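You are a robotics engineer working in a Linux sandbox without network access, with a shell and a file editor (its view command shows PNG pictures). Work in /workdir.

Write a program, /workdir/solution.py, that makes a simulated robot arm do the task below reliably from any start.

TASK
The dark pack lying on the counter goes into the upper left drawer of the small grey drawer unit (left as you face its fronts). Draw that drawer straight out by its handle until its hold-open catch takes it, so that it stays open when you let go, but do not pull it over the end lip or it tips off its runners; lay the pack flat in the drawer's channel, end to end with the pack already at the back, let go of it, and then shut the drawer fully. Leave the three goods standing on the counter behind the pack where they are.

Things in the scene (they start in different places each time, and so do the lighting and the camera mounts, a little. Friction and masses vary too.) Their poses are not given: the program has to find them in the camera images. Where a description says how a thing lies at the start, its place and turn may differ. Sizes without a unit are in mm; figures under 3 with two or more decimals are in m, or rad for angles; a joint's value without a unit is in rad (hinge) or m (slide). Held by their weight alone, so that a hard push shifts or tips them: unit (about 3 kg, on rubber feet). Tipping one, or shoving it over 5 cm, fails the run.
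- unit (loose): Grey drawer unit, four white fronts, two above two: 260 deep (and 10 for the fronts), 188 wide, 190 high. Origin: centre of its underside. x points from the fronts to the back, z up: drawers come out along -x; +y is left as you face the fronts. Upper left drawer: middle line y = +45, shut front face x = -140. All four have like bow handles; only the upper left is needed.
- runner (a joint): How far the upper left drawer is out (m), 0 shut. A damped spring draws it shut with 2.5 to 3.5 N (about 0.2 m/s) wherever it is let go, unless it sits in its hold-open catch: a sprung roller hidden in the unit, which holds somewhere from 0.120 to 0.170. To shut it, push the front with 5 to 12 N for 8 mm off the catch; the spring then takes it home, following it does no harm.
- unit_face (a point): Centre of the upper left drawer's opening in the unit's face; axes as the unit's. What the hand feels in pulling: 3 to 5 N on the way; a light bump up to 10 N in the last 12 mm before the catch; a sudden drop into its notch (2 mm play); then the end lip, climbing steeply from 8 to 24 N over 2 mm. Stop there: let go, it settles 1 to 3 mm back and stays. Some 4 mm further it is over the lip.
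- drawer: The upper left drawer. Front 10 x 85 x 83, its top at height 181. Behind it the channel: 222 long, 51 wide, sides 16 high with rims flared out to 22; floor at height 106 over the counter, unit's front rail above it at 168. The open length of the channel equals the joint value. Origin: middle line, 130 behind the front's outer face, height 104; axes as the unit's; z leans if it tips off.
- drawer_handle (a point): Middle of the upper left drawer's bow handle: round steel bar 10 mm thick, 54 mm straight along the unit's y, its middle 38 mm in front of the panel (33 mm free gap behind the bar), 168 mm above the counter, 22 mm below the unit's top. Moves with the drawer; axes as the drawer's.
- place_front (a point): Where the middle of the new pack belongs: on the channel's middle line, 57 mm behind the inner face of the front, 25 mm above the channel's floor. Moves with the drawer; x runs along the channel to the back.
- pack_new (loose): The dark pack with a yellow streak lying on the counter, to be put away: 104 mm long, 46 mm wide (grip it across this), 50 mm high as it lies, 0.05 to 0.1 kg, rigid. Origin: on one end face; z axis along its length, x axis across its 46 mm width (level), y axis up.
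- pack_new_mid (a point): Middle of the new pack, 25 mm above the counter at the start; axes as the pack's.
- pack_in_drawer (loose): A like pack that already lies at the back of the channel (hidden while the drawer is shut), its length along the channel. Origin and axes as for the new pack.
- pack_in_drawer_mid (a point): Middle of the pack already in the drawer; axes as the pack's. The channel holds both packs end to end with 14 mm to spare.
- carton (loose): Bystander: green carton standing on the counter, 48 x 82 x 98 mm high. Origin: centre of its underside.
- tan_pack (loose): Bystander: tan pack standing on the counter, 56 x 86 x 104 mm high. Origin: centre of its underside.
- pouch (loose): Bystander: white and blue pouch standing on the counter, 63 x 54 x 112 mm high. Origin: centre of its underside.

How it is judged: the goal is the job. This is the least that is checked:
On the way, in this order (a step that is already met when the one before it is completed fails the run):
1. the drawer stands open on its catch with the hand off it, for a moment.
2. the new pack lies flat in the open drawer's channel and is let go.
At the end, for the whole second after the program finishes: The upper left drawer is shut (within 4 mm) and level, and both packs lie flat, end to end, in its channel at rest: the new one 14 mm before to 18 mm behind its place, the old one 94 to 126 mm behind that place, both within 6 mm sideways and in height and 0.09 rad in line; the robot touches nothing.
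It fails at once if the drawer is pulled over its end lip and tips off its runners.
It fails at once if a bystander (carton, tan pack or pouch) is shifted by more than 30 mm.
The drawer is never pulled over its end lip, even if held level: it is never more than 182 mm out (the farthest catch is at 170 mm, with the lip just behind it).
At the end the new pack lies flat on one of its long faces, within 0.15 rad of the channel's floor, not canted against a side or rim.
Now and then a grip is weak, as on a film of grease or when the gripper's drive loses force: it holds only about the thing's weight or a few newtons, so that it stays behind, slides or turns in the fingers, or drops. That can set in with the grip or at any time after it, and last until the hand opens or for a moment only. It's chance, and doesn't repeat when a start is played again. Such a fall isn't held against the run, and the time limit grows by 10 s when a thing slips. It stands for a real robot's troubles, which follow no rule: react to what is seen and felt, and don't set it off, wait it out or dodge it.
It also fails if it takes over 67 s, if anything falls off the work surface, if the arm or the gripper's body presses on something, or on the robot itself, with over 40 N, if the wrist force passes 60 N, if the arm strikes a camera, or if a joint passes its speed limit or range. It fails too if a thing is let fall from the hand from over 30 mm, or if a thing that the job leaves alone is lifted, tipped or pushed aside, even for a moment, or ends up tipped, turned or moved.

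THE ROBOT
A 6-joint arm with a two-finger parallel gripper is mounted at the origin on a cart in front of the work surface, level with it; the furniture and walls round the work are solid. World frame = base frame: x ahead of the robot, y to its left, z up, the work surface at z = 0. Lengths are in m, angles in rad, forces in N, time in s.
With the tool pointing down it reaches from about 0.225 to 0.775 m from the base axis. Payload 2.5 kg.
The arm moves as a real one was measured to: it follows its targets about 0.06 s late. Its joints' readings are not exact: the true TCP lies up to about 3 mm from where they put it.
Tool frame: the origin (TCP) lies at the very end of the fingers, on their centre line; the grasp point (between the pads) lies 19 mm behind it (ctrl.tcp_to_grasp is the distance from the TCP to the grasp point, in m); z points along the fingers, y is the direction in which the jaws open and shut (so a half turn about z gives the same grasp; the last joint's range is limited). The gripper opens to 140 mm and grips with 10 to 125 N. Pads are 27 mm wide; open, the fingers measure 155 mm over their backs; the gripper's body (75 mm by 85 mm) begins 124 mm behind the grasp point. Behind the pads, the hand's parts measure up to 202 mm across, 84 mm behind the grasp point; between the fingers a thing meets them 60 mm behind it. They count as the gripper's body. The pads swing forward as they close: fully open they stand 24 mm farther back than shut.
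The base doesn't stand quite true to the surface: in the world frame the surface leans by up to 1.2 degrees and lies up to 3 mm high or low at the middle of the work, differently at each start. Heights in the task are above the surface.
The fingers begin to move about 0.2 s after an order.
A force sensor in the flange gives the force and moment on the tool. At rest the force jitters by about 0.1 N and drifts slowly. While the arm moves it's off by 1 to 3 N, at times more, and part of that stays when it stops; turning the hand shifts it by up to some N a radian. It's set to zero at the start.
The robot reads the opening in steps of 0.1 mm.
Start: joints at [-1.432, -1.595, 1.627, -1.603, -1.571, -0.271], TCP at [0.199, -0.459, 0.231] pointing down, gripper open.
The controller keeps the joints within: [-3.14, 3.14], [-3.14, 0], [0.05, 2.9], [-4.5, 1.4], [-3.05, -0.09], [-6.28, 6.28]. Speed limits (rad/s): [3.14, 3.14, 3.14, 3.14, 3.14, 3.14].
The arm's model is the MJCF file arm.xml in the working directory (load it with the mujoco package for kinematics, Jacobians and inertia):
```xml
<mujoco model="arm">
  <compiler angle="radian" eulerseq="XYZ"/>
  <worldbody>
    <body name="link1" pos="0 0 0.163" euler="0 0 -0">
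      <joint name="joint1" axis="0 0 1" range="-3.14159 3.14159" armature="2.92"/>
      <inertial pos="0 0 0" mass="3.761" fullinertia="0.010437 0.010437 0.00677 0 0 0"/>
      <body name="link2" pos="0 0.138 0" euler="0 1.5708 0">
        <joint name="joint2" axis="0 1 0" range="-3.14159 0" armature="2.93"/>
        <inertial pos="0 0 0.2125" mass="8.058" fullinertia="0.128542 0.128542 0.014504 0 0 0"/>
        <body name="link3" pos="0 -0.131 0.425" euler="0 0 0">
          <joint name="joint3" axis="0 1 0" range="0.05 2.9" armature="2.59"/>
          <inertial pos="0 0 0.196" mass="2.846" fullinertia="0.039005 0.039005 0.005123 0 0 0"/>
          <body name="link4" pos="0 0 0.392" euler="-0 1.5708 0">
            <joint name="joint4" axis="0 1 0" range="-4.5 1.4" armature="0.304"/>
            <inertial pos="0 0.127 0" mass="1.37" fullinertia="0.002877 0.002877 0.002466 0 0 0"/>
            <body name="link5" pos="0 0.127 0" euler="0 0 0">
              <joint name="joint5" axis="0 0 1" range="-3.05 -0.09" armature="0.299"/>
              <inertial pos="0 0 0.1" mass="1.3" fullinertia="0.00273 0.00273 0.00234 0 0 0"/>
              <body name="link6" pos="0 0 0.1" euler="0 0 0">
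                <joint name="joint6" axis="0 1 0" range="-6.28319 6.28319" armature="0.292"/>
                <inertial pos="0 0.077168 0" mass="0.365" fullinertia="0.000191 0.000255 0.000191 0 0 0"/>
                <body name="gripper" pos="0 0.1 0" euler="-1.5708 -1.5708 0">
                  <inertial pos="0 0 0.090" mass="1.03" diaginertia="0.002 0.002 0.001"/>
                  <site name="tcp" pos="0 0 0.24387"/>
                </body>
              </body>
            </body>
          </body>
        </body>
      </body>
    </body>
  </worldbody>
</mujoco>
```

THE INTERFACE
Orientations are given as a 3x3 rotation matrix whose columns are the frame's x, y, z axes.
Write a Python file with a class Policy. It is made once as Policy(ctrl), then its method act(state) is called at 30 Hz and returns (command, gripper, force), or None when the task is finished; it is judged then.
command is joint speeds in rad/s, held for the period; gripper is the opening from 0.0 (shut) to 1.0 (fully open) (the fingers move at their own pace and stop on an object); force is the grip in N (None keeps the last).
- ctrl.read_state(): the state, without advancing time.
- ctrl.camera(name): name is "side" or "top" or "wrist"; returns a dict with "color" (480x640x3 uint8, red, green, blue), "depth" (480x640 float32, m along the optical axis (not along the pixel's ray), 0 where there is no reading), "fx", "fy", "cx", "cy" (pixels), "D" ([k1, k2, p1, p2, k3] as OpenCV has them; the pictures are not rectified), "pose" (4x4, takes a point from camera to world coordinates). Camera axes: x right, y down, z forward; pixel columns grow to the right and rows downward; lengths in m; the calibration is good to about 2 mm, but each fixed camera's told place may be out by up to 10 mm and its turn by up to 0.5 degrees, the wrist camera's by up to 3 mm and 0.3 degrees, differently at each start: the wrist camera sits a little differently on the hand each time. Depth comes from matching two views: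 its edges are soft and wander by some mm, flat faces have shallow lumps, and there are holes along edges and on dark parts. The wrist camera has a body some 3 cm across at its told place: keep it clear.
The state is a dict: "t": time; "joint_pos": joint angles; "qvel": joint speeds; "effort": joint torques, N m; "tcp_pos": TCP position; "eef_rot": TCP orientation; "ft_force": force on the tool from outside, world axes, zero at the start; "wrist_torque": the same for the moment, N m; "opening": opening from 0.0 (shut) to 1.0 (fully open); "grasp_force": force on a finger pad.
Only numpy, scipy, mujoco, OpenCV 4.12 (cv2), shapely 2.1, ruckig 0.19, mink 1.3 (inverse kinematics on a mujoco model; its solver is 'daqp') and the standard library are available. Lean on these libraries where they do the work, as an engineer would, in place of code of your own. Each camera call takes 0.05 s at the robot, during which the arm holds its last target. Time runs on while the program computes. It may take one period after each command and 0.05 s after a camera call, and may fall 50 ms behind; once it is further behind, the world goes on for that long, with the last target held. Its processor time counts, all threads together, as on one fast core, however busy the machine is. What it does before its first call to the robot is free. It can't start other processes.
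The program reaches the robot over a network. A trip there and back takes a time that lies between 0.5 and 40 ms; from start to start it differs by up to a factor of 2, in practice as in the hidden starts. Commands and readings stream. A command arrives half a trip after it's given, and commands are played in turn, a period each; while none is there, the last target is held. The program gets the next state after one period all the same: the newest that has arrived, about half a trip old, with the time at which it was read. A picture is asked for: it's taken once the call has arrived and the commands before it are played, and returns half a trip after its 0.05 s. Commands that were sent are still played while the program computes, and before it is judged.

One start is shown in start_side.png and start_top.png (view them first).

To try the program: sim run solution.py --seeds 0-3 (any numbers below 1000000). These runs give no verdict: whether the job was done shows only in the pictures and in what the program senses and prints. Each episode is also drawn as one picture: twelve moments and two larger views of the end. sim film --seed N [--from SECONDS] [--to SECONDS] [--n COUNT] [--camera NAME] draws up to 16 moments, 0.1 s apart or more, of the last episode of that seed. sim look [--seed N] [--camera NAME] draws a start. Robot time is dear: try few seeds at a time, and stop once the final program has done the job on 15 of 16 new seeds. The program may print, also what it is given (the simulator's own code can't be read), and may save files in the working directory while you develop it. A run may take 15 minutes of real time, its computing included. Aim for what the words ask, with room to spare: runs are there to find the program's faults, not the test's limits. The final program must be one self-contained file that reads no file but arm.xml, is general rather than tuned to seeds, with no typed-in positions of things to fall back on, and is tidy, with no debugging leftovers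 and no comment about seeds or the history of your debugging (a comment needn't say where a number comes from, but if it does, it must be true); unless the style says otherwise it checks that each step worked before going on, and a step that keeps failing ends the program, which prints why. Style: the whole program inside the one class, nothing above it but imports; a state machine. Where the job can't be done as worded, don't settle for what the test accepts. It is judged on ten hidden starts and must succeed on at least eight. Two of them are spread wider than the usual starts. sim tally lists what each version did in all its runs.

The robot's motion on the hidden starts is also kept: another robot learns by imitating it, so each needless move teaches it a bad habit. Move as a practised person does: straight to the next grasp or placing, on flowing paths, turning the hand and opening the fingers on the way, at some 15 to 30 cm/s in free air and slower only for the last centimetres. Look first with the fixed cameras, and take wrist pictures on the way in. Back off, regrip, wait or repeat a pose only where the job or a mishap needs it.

View /workdir/start_side.png

View /workdir/start_top.png

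```bash
cd /workdir; ls -la; sim --help; cat arm.xml | head -5; nproc; python -V
```

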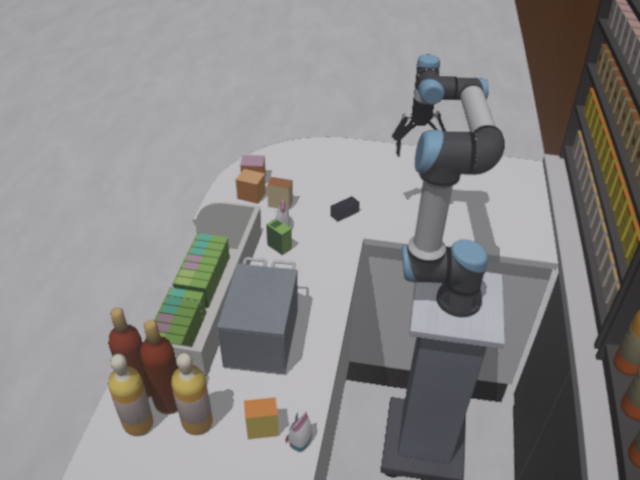

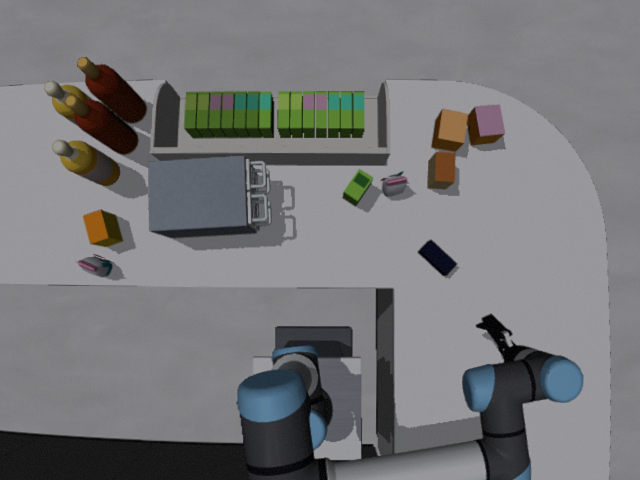

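```text
total 700
drwxr-xr-x  3 agent agent   4096 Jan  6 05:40 .
drwxr-xr-x 23 root  root    4096 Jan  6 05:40 ..
-rw-r--r--  1 agent agent   1910 Jan  1  1970 arm.xml
drwxr-xr-x  2 agent agent   4096 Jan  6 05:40 pics
-rw-r--r--  1 agent agent 290861 Jan  1  1970 start_side.png
-rw-r--r--  1 agent agent 402845 Jan  1  1970 start_top.png
usage: sim [-h] {run,look,film,tally} ...

positional arguments:
  {run,look,film,tally}

options:
  -h, --help            show this help message and exit
<mujoco model="arm">
  <compiler angle="radian" eulerseq="XYZ"/>
  <worldbody>
    <body name="link1" pos="0 0 0.163" euler="0 0 -0">
      <joint name="joint1" axis="0 0 1" range="-3.14159 3.14159" armature="2.92"/>
4
Python 3.13.15
```

```bash
cd /workdir; for c in run look film tally; do sim $c --help; done; ls pics; sim tally
```

```text
usage: sim run [-h] [--seeds SEEDS] [--film] program

positional arguments:
  program

options:
  -h, --help     show this help message and exit
  --seeds SEEDS
  --film
usage: sim look [-h] [--seed SEED] [--camera CAMERA]

options:
  -h, --help       show this help message and exit
  --seed SEED
  --camera CAMERA
usage: sim film [-h] [--seed SEED] [--from START] [--to STOP] [--n N]
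                [--camera CAMERA]

options:
  -h, --help       show this help message and exit
  --seed SEED
  --from START
  --to STOP
  --n N
  --camera CAMERA
usage: sim tally [-h] [program]

positional arguments:
  program

options:
  -h, --help  show this help message and exit
no runs yet
```

```bash
cd /workdir; mkdir -p data; cat > cap.py <<'E'
import numpy as np, pickle, os, glob
class Policy:
    def __init__(s, ctrl):
        s.c=ctrl
    def act(s, st):
        d={n:s.c.camera(n) for n in ("top","side","wrist")}
        d['st']=st; d['g']=s.c.tcp_to_grasp
        n=len(glob.glob('data/cap*.pkl'))
        pickle.dump(d,open(f'data/cap{n}.pkl','wb'))
        print(n, st, s.c.tcp_to_grasp, dir(s.c))
        for k in ("top","side","wrist"):
            print(k,{a:b for a,b in d[k].items() if a not in('color','depth')})
        return None
E
time sim run cap.py --seeds 0-0; ls data pics
```

```text
seed 0: ran (1.45 s)
  peaks (forces smoothed over 0.04 s; joint_speed as a share of its limit): {'wrist_N': 0.03, 'joint_speed': 0.0}
  printed:
    0 {'t': 0.0, 'joint_pos': array([-1.432308, -1.5945  ,  1.627212, -1.6035  , -1.5708  , -0.27132 ]), 'qvel': array([ 9.97584683e-04, -4.86215227e-04, -1.80908133e-03, -7.26072135e-04,
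           -1.21258998e-03,  1.30294127e-05]), 'effort': array([-1.80354700e-01, -2.21225330e+01, -2.37412181e+01, -2.69140505e+00,
           -1.21400235e-02,  9.54458305e-03]), 'tcp_pos': array([ 0.19921458, -0.45860428,  0.23119296]), 'eef_rot': array([[ 3.98433533e-01, -9.17197209e-01, -4.78751847e-06],
           [-9.17197209e-01, -3.98433533e-01,  7.74000103e-06],
           [-9.00661524e-06,  1.30722262e-06, -1.00000000e+00]]), 'ft_force': array([0., 0., 0.]), 'wrist_torque': array([-5.29362701e-05, -7.44830232e-04,  4.50555553e-04]), 'grasp_force': 0.0, 'opening': 1.0005} 0.0188 ['Unreachable', '__class__', '__delattr__', '__dict__', '__dir__', '__doc__', '__eq__', '__format__', '__ge__', '__getattribute__', '__getstate__', '__gt__', '__hash__', '__init__', '__init_subclass__', '__le__', '__lt__', '__module__', '__ne__', '__new__', '__reduce__', '__reduce_ex__', '__repr__', '__setattr__', '__sizeof__', '__str__', '__subclasshook__', '__weakref__', 'camera', 'read_state', 'tcp_to_grasp']
    top {'fx': 479.42588918766205, 'fy': 479.42588918766205, 'cx': 327.3099753111822, 'cy': 238.0271085667603, 'D': array([-0.11223067,  0.        ,  0.        ,  0.        ,  0.        ]), 'pose': array([[-1.93148275e-04, -9.93223419e-01,  1.16220491e-01,
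             3.59654039e-01],
           [-9.99954824e-01,  1.29630293e-03,  9.41640209e-03,
            -6.01725206e-02],
           [-9.50324804e-03, -1.16213422e-01, -9.93178800e-01,
             1.43066099e+00],
           [ 0.00000000e+00,  0.00000000e+00,  0.00000000e+00,
             1.00000000e+00]])}
    side {'fx': 642.6618949366183, 'fy': 642.6618949366183, 'cx': 309.5876029818789, 'cy': 238.36023056503464, 'D': array([-0.17284967,  0.        ,  0.        ,  0.        ,  0.        ]), 'pose': array([[-0.98764161, -0.09736451,  0.12281774,  0.22089875],
           [-0.15649844,  0.65515634, -0.7391065 ,  1.52498626],
           [-0.00850208, -0.74919312, -0.66229705,  1.54757542],
           [ 0.        ,  0.        ,  0.        ,  1.        ]])}
    wrist {'fx': 386.52595130161086, 'fy': 386.52595130161086, 'cx': 314.46016274194426, 'cy': 244.71330789857427, 'D': array([0.02312858, 0.        , 0.        , 0.        , 0.        ]), 'pose': array([[-9.17714936e-01, -3.89330413e-01, -7.88741134e-02,
             2.43003333e-01],
           [-3.97238946e-01,  8.99082480e-01,  1.83988895e-01,
            -5.12454884e-01],
           [-7.18138766e-04,  2.00181226e-01, -9.79758624e-01,
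             4.54951762e-01],
           [ 0.00000000e+00,  0.00000000e+00,  0.00000000e+00,
             1.00000000e+00]])}
1 run
data:
cap0.pkl

pics:

real	0m4.999s
user	0m0.021s
sys	0m0.004s
```

```bash
cd /workdir; sim run cap.py --seeds 1-11 | grep -E "^seed"; ls data pics; cat > v.py <<'E'
import pickle,numpy as np,cv2
D=[pickle.load(open(f'data/cap{i}.pkl','rb')) for i in range(12)]
ims=[d['top']['color'][30:350,30:600,::-1] for d in D]
cv2.imwrite('pics/a.png',np.vstack([np.hstack(ims[i*3:i*3+3]) for i in range(4)]))
def dv(d,lo,hi):
    im=cv2.applyColorMap((np.clip((d-lo)/(hi-lo),0,1)*255).astype(np.uint8),cv2.COLORMAP_TURBO); im[d==0]=0; return im
d=D[0]
cv2.imwrite('pics/b.png',np.vstack([np.hstack([d[k]['color'][...,::-1] for k in('top','side','wrist')]),np.hstack([dv(d['top']['depth'],1.1,1.5),dv(d['side']['depth'],1.5,2.6),dv(d['wrist']['depth'],.1,.6)])]))
E
python v.py
```

View /workdir/pics/a.png

View /workdir/pics/b.png

```text
seed 1: ran (1.45 s)
seed 2: ran (1.45 s)
seed 3: ran (1.45 s)
seed 4: ran (1.45 s)
seed 5: ran (1.45 s)
seed 6: ran (1.45 s)
seed 7: ran (1.45 s)
seed 8: ran (1.45 s)
seed 9: ran (1.45 s)
seed 10: ran (1.45 s)
seed 11: ran (1.45 s)
data:
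cap0.pkl
cap1.pkl
cap10.pkl
cap11.pkl
cap2.pkl
cap3.pkl
cap4.pkl
cap5.pkl
cap6.pkl
cap7.pkl
cap8.pkl
cap9.pkl

pics:
```

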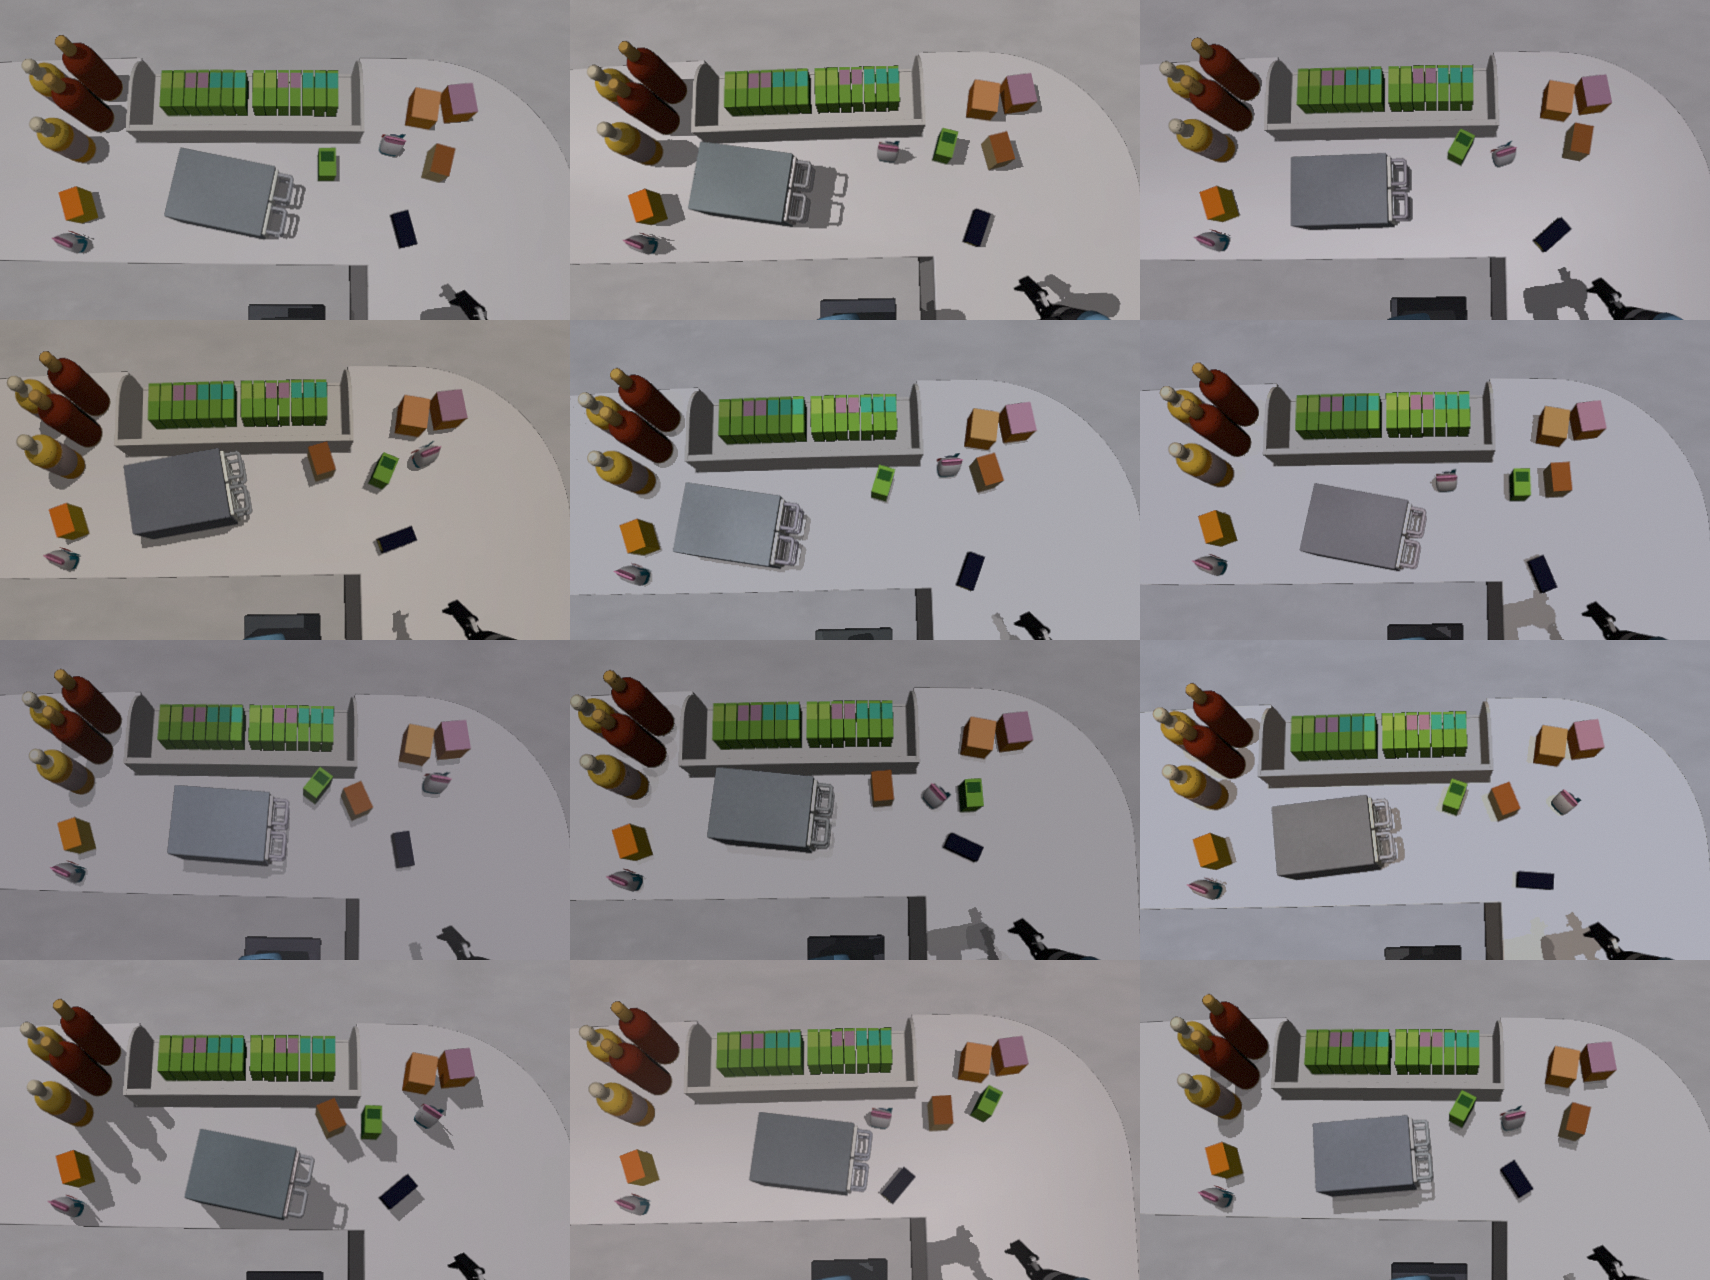

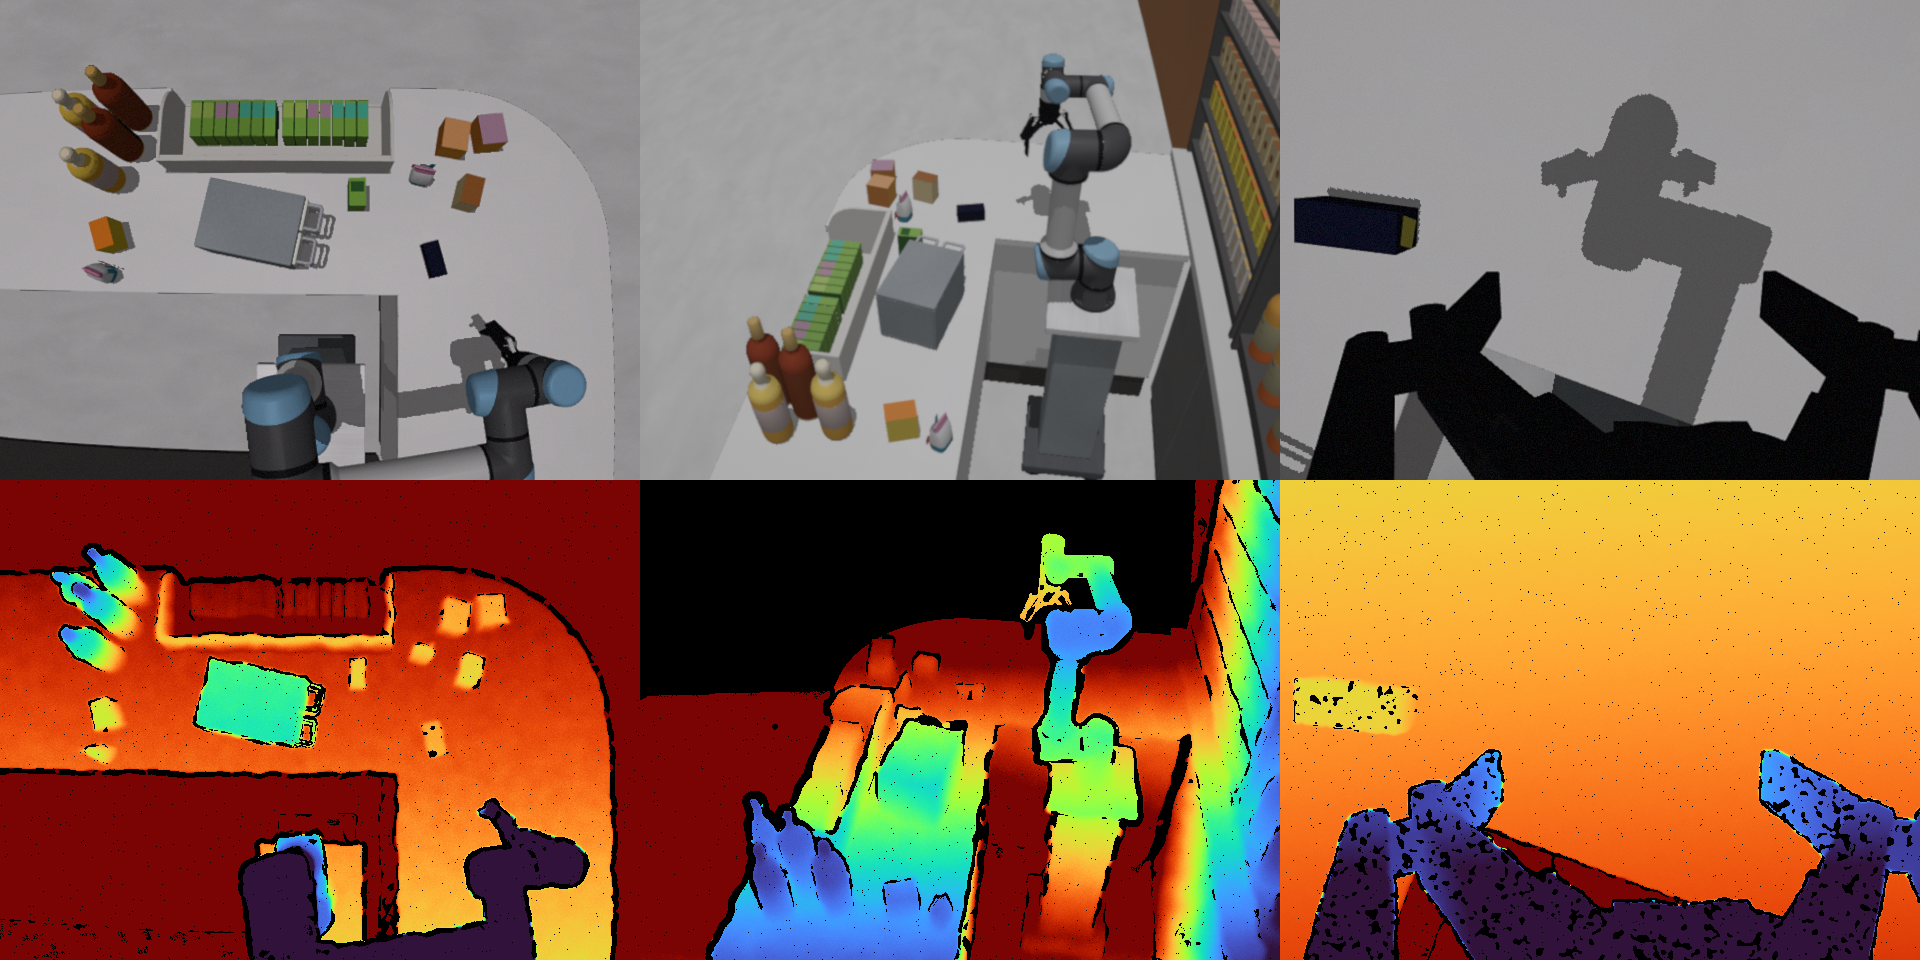

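```bash
cd /workdir; cat > top.py <<'E'
import pickle,numpy as np,cv2,sys,glob
np.set_printoptions(precision=4,suppress=True,linewidth=150)
def cloud(c):
    K=np.array([[c['fx'],0,c['cx']],[0,c['fy'],c['cy']],[0,0,1]])
    u,v=np.meshgrid(np.arange(640.),np.arange(480.))
    r=cv2.undistortPoints(np.stack([u,v],-1).reshape(-1,1,2),K,c['D']).reshape(480,640,2)
    r=np.dstack([r,np.ones((480,640))])
    P=(r*c['depth'][...,None])@c['pose'][:3,:3].T+c['pose'][:3,3]
    P[c['depth']==0]=np.nan
    return P
def plane(P):
    p=P[::4,::4].reshape(-1,3); p=p[np.abs(p[:,2])<.04]; w=np.zeros(3)
    for t in(.04,.015,.008,.004):
        A=np.c_[p[:,:2],np.ones(len(p))]; k=np.abs(p[:,2]-A@w)<t; w=np.linalg.lstsq(A[k],p[k,2],rcond=None)[0]
    return w,np.std((p[:,2]-A@w)[k])
if __name__=='__main__':
  ims=[]
  for i in range(len(glob.glob('data/cap*'))):
    d=pickle.load(open(f'data/cap{i}.pkl','rb')); P=cloud(d['top']); w,s=plane(P)
    h=P[...,2]-P[...,:2]@w[:2]-w[2]
    m=cv2.morphologyEx((np.abs(h-.19)<.01).astype(np.uint8),cv2.MORPH_OPEN,np.ones((5,5)))
    n,l,st,_=cv2.connectedComponentsWithStats(m); k=1+np.argmax(st[1:,4])
    r=cv2.minAreaRect((P[l==k][:,:2]*1000).astype(np.float32))
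    print(i,w,round(s,4),plane(cloud(d['wrist']))[0],'unit',np.round(np.r_[r[0],r[1],r[2]],1),np.median(h[l==k]).round(4))
    m=cv2.morphologyEx((np.abs(h-.05)<.012).astype(np.uint8),cv2.MORPH_OPEN,np.ones((3,3)))
    n,l,st,_=cv2.connectedComponentsWithStats(m)
    for k in range(1,n):
        if 150<st[k,4]<900:
            r=cv2.minAreaRect((P[l==k][:,:2]*1000).astype(np.float32))
            print('    ',st[k,4],np.round(np.r_[r[0],r[1],r[2]],1),np.median(d['top']['color'][l==k],0),np.median(h[l==k]).round(4))
    im=cv2.applyColorMap((np.clip(np.nan_to_num(h)/.22+.05,0,1)*255).astype(np.uint8),cv2.COLORMAP_TURBO); im[np.isnan(h)]=0
    ims.append(cv2.resize(im[130:320,130:530],None,fx=2,fy=2,interpolation=0))
  cv2.imwrite('pics/a.png',np.vstack([np.hstack([ims[a],ims[b]]) for a,b in((0,3),(7,10))]))
E
python top.py; sim look --seed 10 --camera side
```

View /workdir/pics/a.png

```text
0 [-0.0039  0.0117  0.0086] 0.0021 [0.0053 0.0183 0.0044] unit [549.6 151.5 263.8 182.   77.2] 0.1899
     468 [ 461.6 -358.1   99.2   51.9   12.3] [13. 14. 30.] 0.0486
1 [0.0039 0.0172 0.0083] 0.0022 [ 0.0039  0.0176 -0.0039] unit [570.3 273.7 259.2 181.2  80.5] 0.1901
     373 [ 440.6 -378.7   45.7   95.3   68.7] [13. 13. 29.] 0.0497
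2 [ 0.0158 -0.0002 -0.0111] 0.0022 [ 0.0238  0.0131 -0.0112] unit [534.2 198.3 185.2 265.9   1.4] 0.1906
     428 [ 416.7 -401.3   43.2  108.7   40. ] [13. 14. 30.] 0.0483
3 [-0.0192  0.005   0.0087] 0.0021 [-0.0135  0.0049  0.0093] unit [577.4 255.6 186.4 256.6   9.6] 0.1894
     376 [ 445.2 -346.9   38.7   98.8   18.5] [12. 12. 26.] 0.0492
4 [-0.0172 -0.0022  0.0063] 0.0022 [-0.009   0.0027  0.0077] unit [531.8 298.4 258.9 178.9  78.7] 0.1895
     469 [ 389.4 -363.3   48.5   99.9   68.3] [14. 15. 33.] 0.0474
5 [-0.003   0.017  -0.0046] 0.0022 [ 0.0018  0.0216 -0.0016] unit [505.1 153.  265.5 183.2  77.8] 0.1898
6 [-0.0136 -0.0011  0.0105] 0.0021 [-0.0109  0.01    0.0101] unit [547.2 140.2 260.6 182.3  85.4] 0.1903
     509 [ 502.2 -383.    97.4   53.1   11.1] [45. 44. 52.] 0.0487
7 [ 0.0151  0.018  -0.0044] 0.0021 [0.0093 0.0234 0.0013] unit [588.8 189.6 267.8 188.6  84.8] 0.1898
     475 [ 496.3 -365.6  104.4   46.4   69.5] [ 9. 11. 25.] 0.0482
8 [-0.0096 -0.0015  0.009 ] 0.0022 [-0.007   0.0028  0.0036] unit [539.5 230.2 188.2 262.1   5. ] 0.1896
     437 [ 415.7 -354.1  101.4   44.3   87.8] [16. 16. 32.] 0.0487
9 [ 0.0016 -0.0071 -0.0035] 0.0021 [ 0.0062 -0.0027 -0.0077] unit [481.8  88.7 265.  178.9  79. ] 0.1893
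     392 [ 452.4 -350.4   43.1  106.1   40.6] [11. 12. 28.] 0.0489
10 [-0.0159  0.0148  0.0094] 0.0021 [-0.0089  0.0131  0.0093] unit [536.1  88.4 260.8 180.5  82.9] 0.1901
     383 [ 450.1 -169.5   40.2  102.9   44.9] [44. 43. 50.] 0.0461
11 [-0.0141 -0.008   0.0031] 0.0022 [-0.0103 -0.006   0.0039] unit [537.6 158.5 182.8 260.6   4.7] 0.1908
picture: /workdir/pics/look_1.png
```

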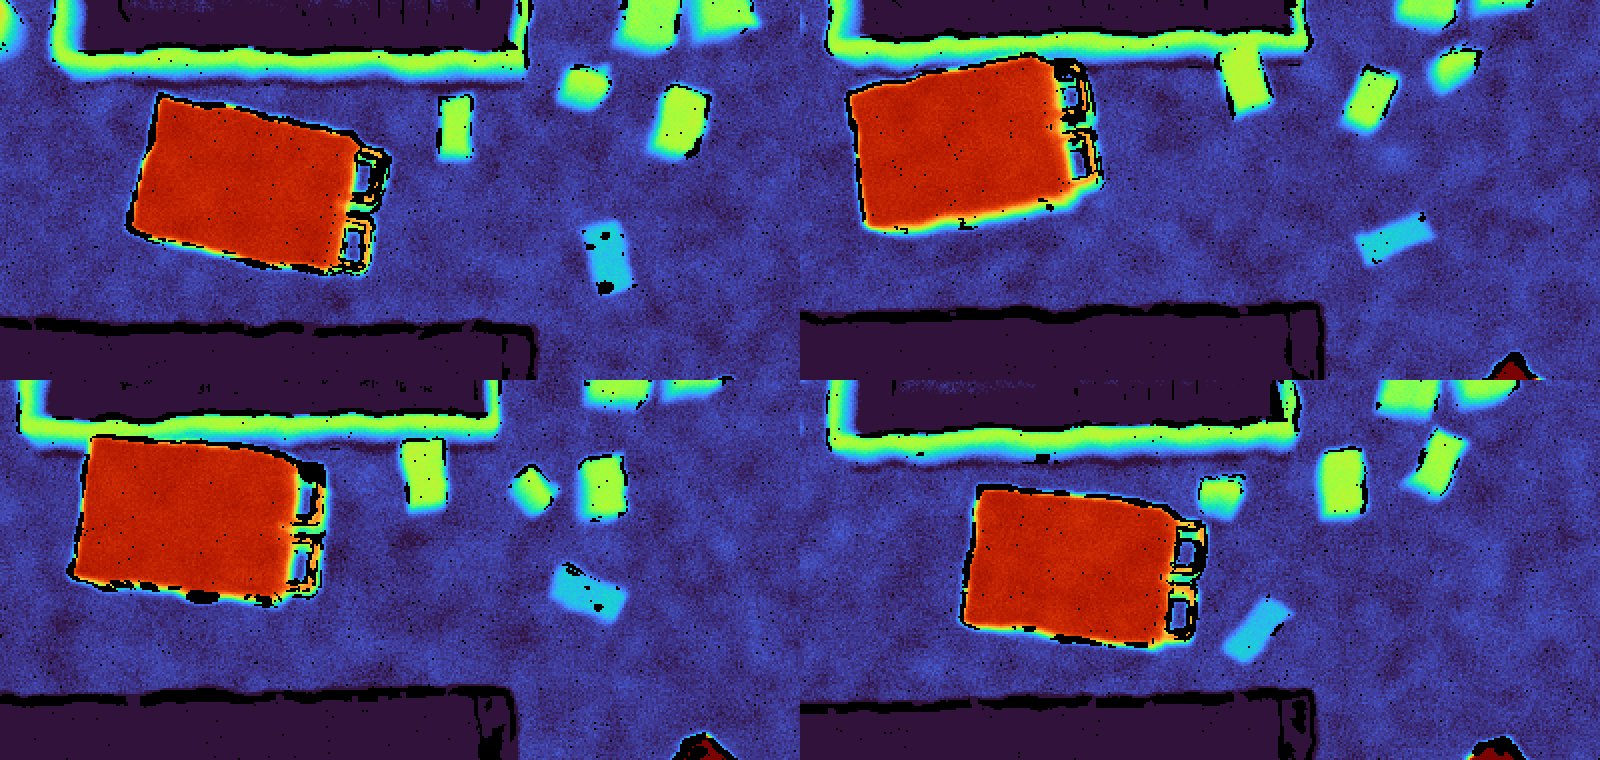

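```bash
cd /workdir; rm -f pics/look*; for s in $(seq 12 59); do sim look --seed $s --camera top; done > looks.txt; head -3 looks.txt; python - <<'E'
import cv2,numpy as np
f=[l.split()[-1] for l in open('looks.txt')]
ims=[cv2.imread(x) for x in f]; print(ims[0].shape)
ims=[cv2.putText(cv2.resize(i[120:350,130:560],None,fx=.75,fy=.75,interpolation=cv2.INTER_AREA),str(12+k),(5,165),0,.6,(0,0,255),2) for k,i in enumerate(ims)]
cv2.imwrite('pics/a.png',np.vstack([np.hstack(ims[i*6:i*6+6]) for i in range(8)]))
E
```

View /workdir/pics/a.png

```text
picture: /workdir/pics/look_2.png
picture: /workdir/pics/look_3.png
picture: /workdir/pics/look_4.png
(480, 640, 3)
```

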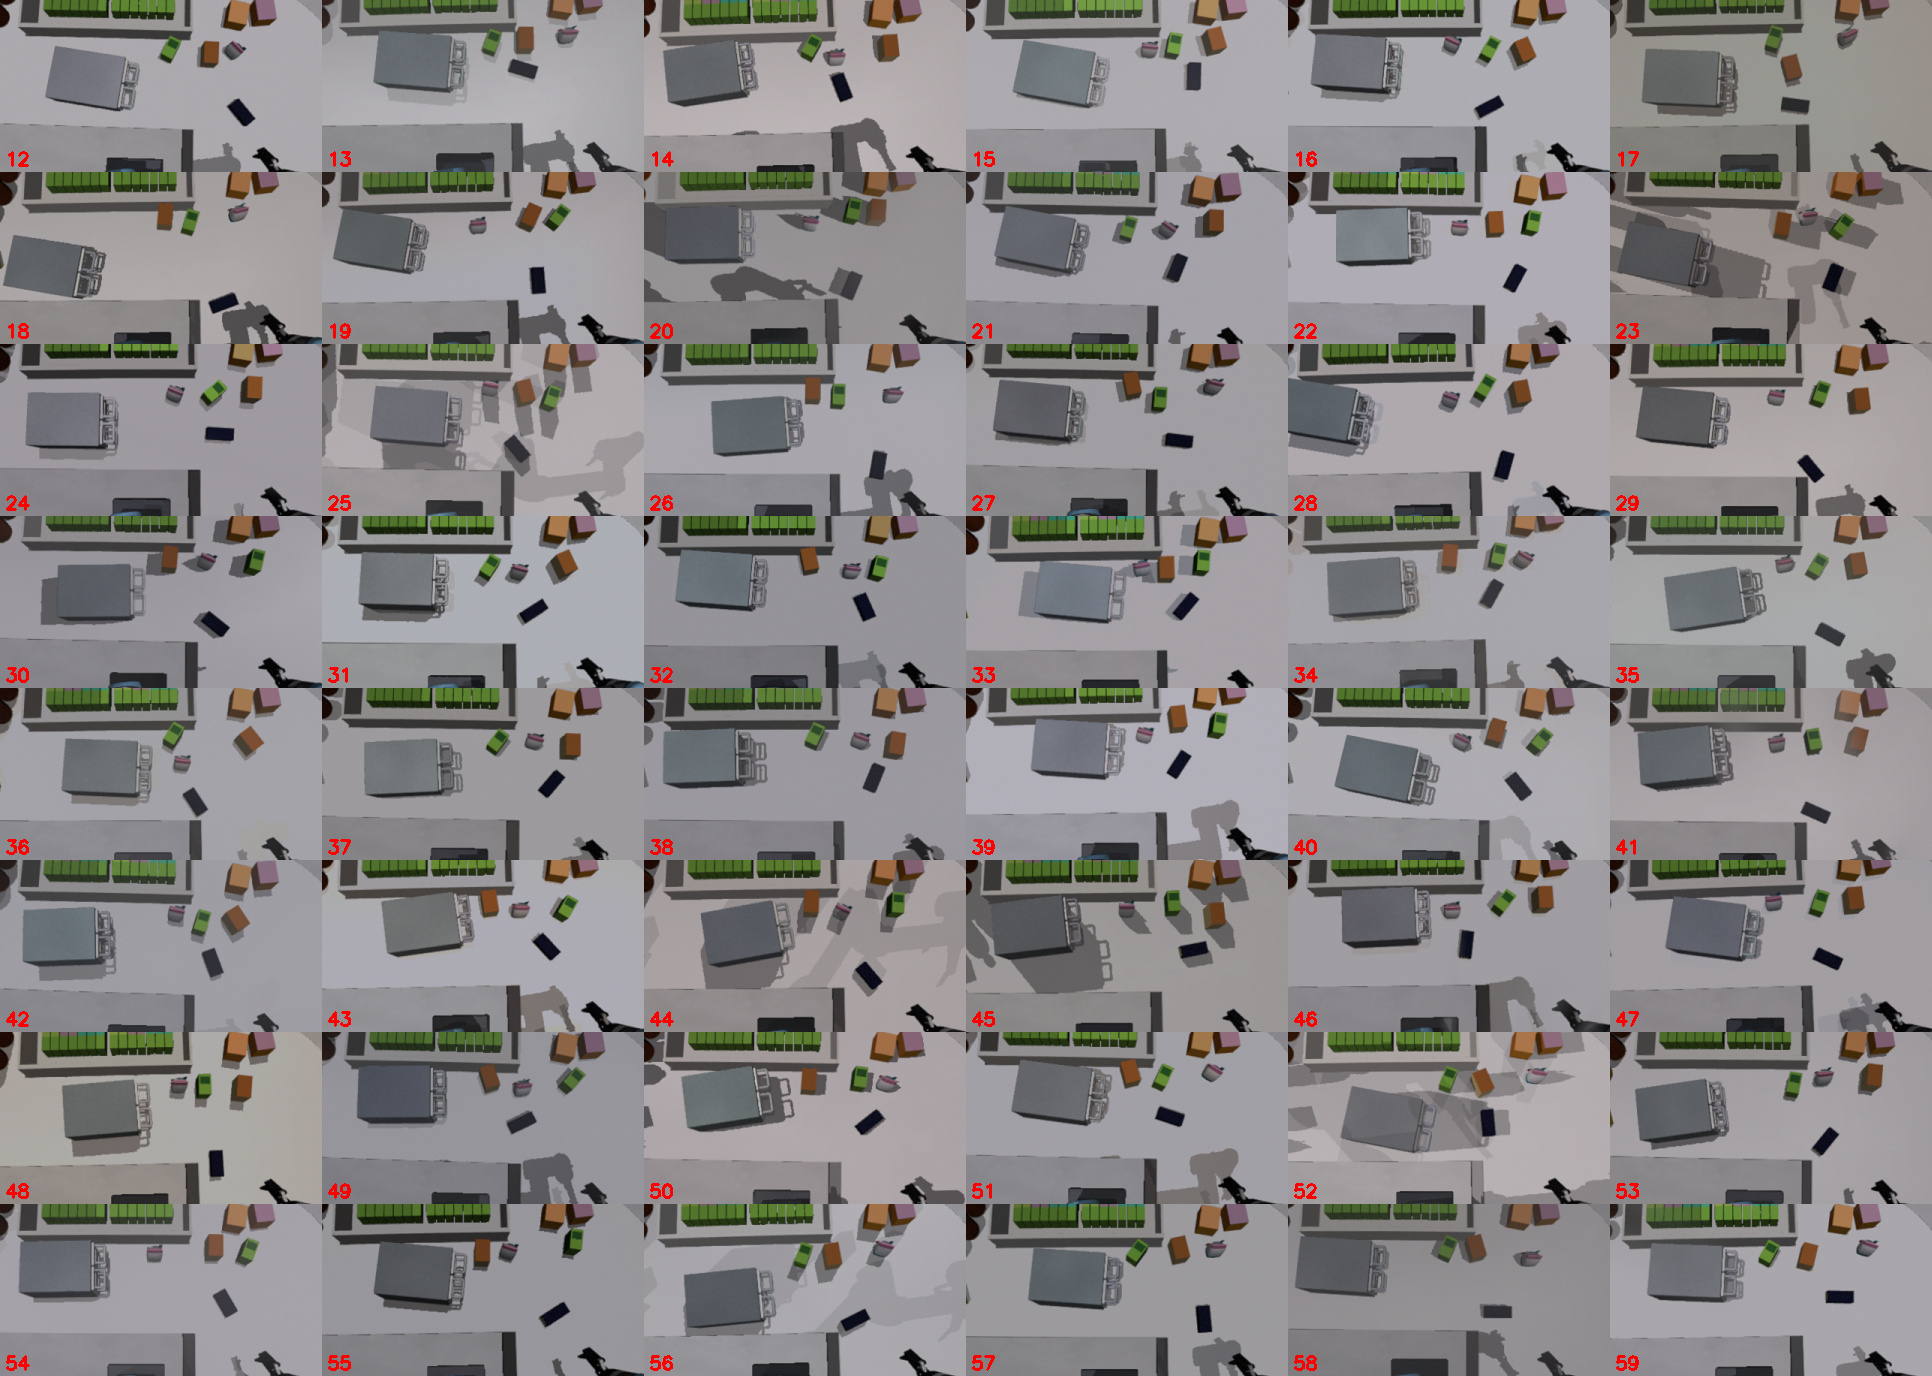

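```bash
cd /workdir; cat > probe.py <<'E'
import pickle, glob, sys
import numpy as np, mujoco, mink, cv2
from scipy.spatial.transform import Rotation as Rot
sys.path.insert(0,'/workdir')
from top import cloud, plane
class Policy:
    def __init__(s, ctrl):
        s.c=ctrl; s.m=mujoco.MjModel.from_xml_path('arm.xml'); s.cfg=mink.Configuration(s.m)
        s.task=mink.FrameTask('tcp','site',1.,1.); s.g=s.run(); s.log=[]; s.pics=[]; s.grip=1.
    def act(s, st):
        s.st=st; r=next(s.g,None); s.log.append((st,s.cfg.q.copy()))
        if r is None: pickle.dump((s.log,s.pics),open(f'data/probe{len(glob.glob("data/probe*"))}.pkl','wb'))
        return r
    def step(s,p):
        R=Rot.from_euler('ZYX',[p[3],0,np.pi]).as_matrix()
        s.task.set_target(mink.SE3.from_rotation_and_translation(mink.SO3.from_matrix(R),p[:3]))
        q=s.cfg.q.copy()
        for _ in range(2): s.cfg.integrate_inplace(mink.solve_ik(s.cfg,[s.task],1/30,'daqp',1e-9),1/30)
        s.p=p
        return (s.cfg.q-q)*30,s.grip,30
    def pic(s,n='wrist'):
        c=s.c.camera(n); s.pics.append((n,c,s.st,s.c.read_state())); return c
    def go(s,g,T,at=()):
        a=s.p.copy(); N=int(T*30)
        for i in range(1,N+1):
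            u=i/N; yield s.step(a+(np.array(g)-a)*(10*u**3-15*u**4+6*u**5))
            if any(i==int(f*N) for f in at): s.pic()
    def wait(s,n):
        for _ in range(n): yield s.step(s.p)
    def run(s):
        s.cfg.update(s.st['joint_pos']); R=s.st['eef_rot']; s.p=np.r_[s.st['tcp_pos'],np.arctan2(R[1,0],R[0,0])]
        c=s.pic('top'); s.pic()
        P=cloud(c); w,_=plane(P); h=P[...,2]-P[...,:2]@w[:2]-w[2]
        m=cv2.morphologyEx((np.abs(h-.19)<.01).astype(np.uint8),cv2.MORPH_OPEN,np.ones((5,5)))
        n,l,st,_=cv2.connectedComponentsWithStats(m); k=1+np.argmax(st[1:,4])
        (x,y),(a,b),t=cv2.minAreaRect((P[l==k][:,:2]*1000).astype(np.float32)); t=np.radians(t+(90 if a<b else 0))
        U=lambda u,v,z,yaw:[x/1e3+u*np.cos(t)-v*np.sin(t),y/1e3+u*np.sin(t)+v*np.cos(t),z,t+yaw]
        s.grip=.23
        yield from s.go(U(-.185,.045,.235,-np.pi/2),3,at=(.7,.8))
        yield from s.wait(12); s.pic(); s.pic('side')
        s.grip=.33
        yield from s.go(U(-.22,.045,.24,-np.pi),1.5)
        yield from s.wait(12); s.pic()
        yield from s.go(U(-.22,.045,.24,0),2.5)
        yield from s.wait(12); s.pic(); s.pic('side')
E
sim run probe.py --seeds 8-8;  sim run probe.py --seeds 52-52; cat > v.py <<'E'
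import pickle,numpy as np,cv2,sys
from top import *
log,pics=pickle.load(open(sys.argv[1],'rb'))
def hv(c):
    h=cloud(c)[...,2]; im=cv2.applyColorMap((np.clip(np.nan_to_num(h)/.25+.05,0,1)*255).astype(np.uint8),cv2.COLORMAP_TURBO); im[np.isnan(h)]=0; return im
W=[p[1] for p in pics if p[0]=='wrist']; W=[W[int(i)] for i in sys.argv[2:]]
cv2.imwrite('pics/b.png',np.vstack([np.hstack([c['color'][...,::-1] for c in W]),np.hstack([hv(c) for c in W])]))
E
python v.py data/probe0.pkl 1 3 4;  cp pics/b.png pics/a.png; python v.py data/probe1.pkl 2 3 5
```

View /workdir/pics/a.png

View /workdir/pics/b.png

```text
seed 8: ran (10.01 s, 0.05 s of it while the program computed)
  peaks (forces smoothed over 0.04 s; joint_speed as a share of its limit): {'wrist_N': 3.98, 'joint_speed': 0.75}
seed 8 drawn, picture: /workdir/pics/film_13_8.png
1 run
seed 52: ran (10.01 s, 0.05 s of it while the program computed)
  peaks (forces smoothed over 0.04 s; joint_speed as a share of its limit): {'wrist_N': 3.08, 'joint_speed': 0.75}
seed 52 drawn, picture: /workdir/pics/film_14_52.png
1 run
```

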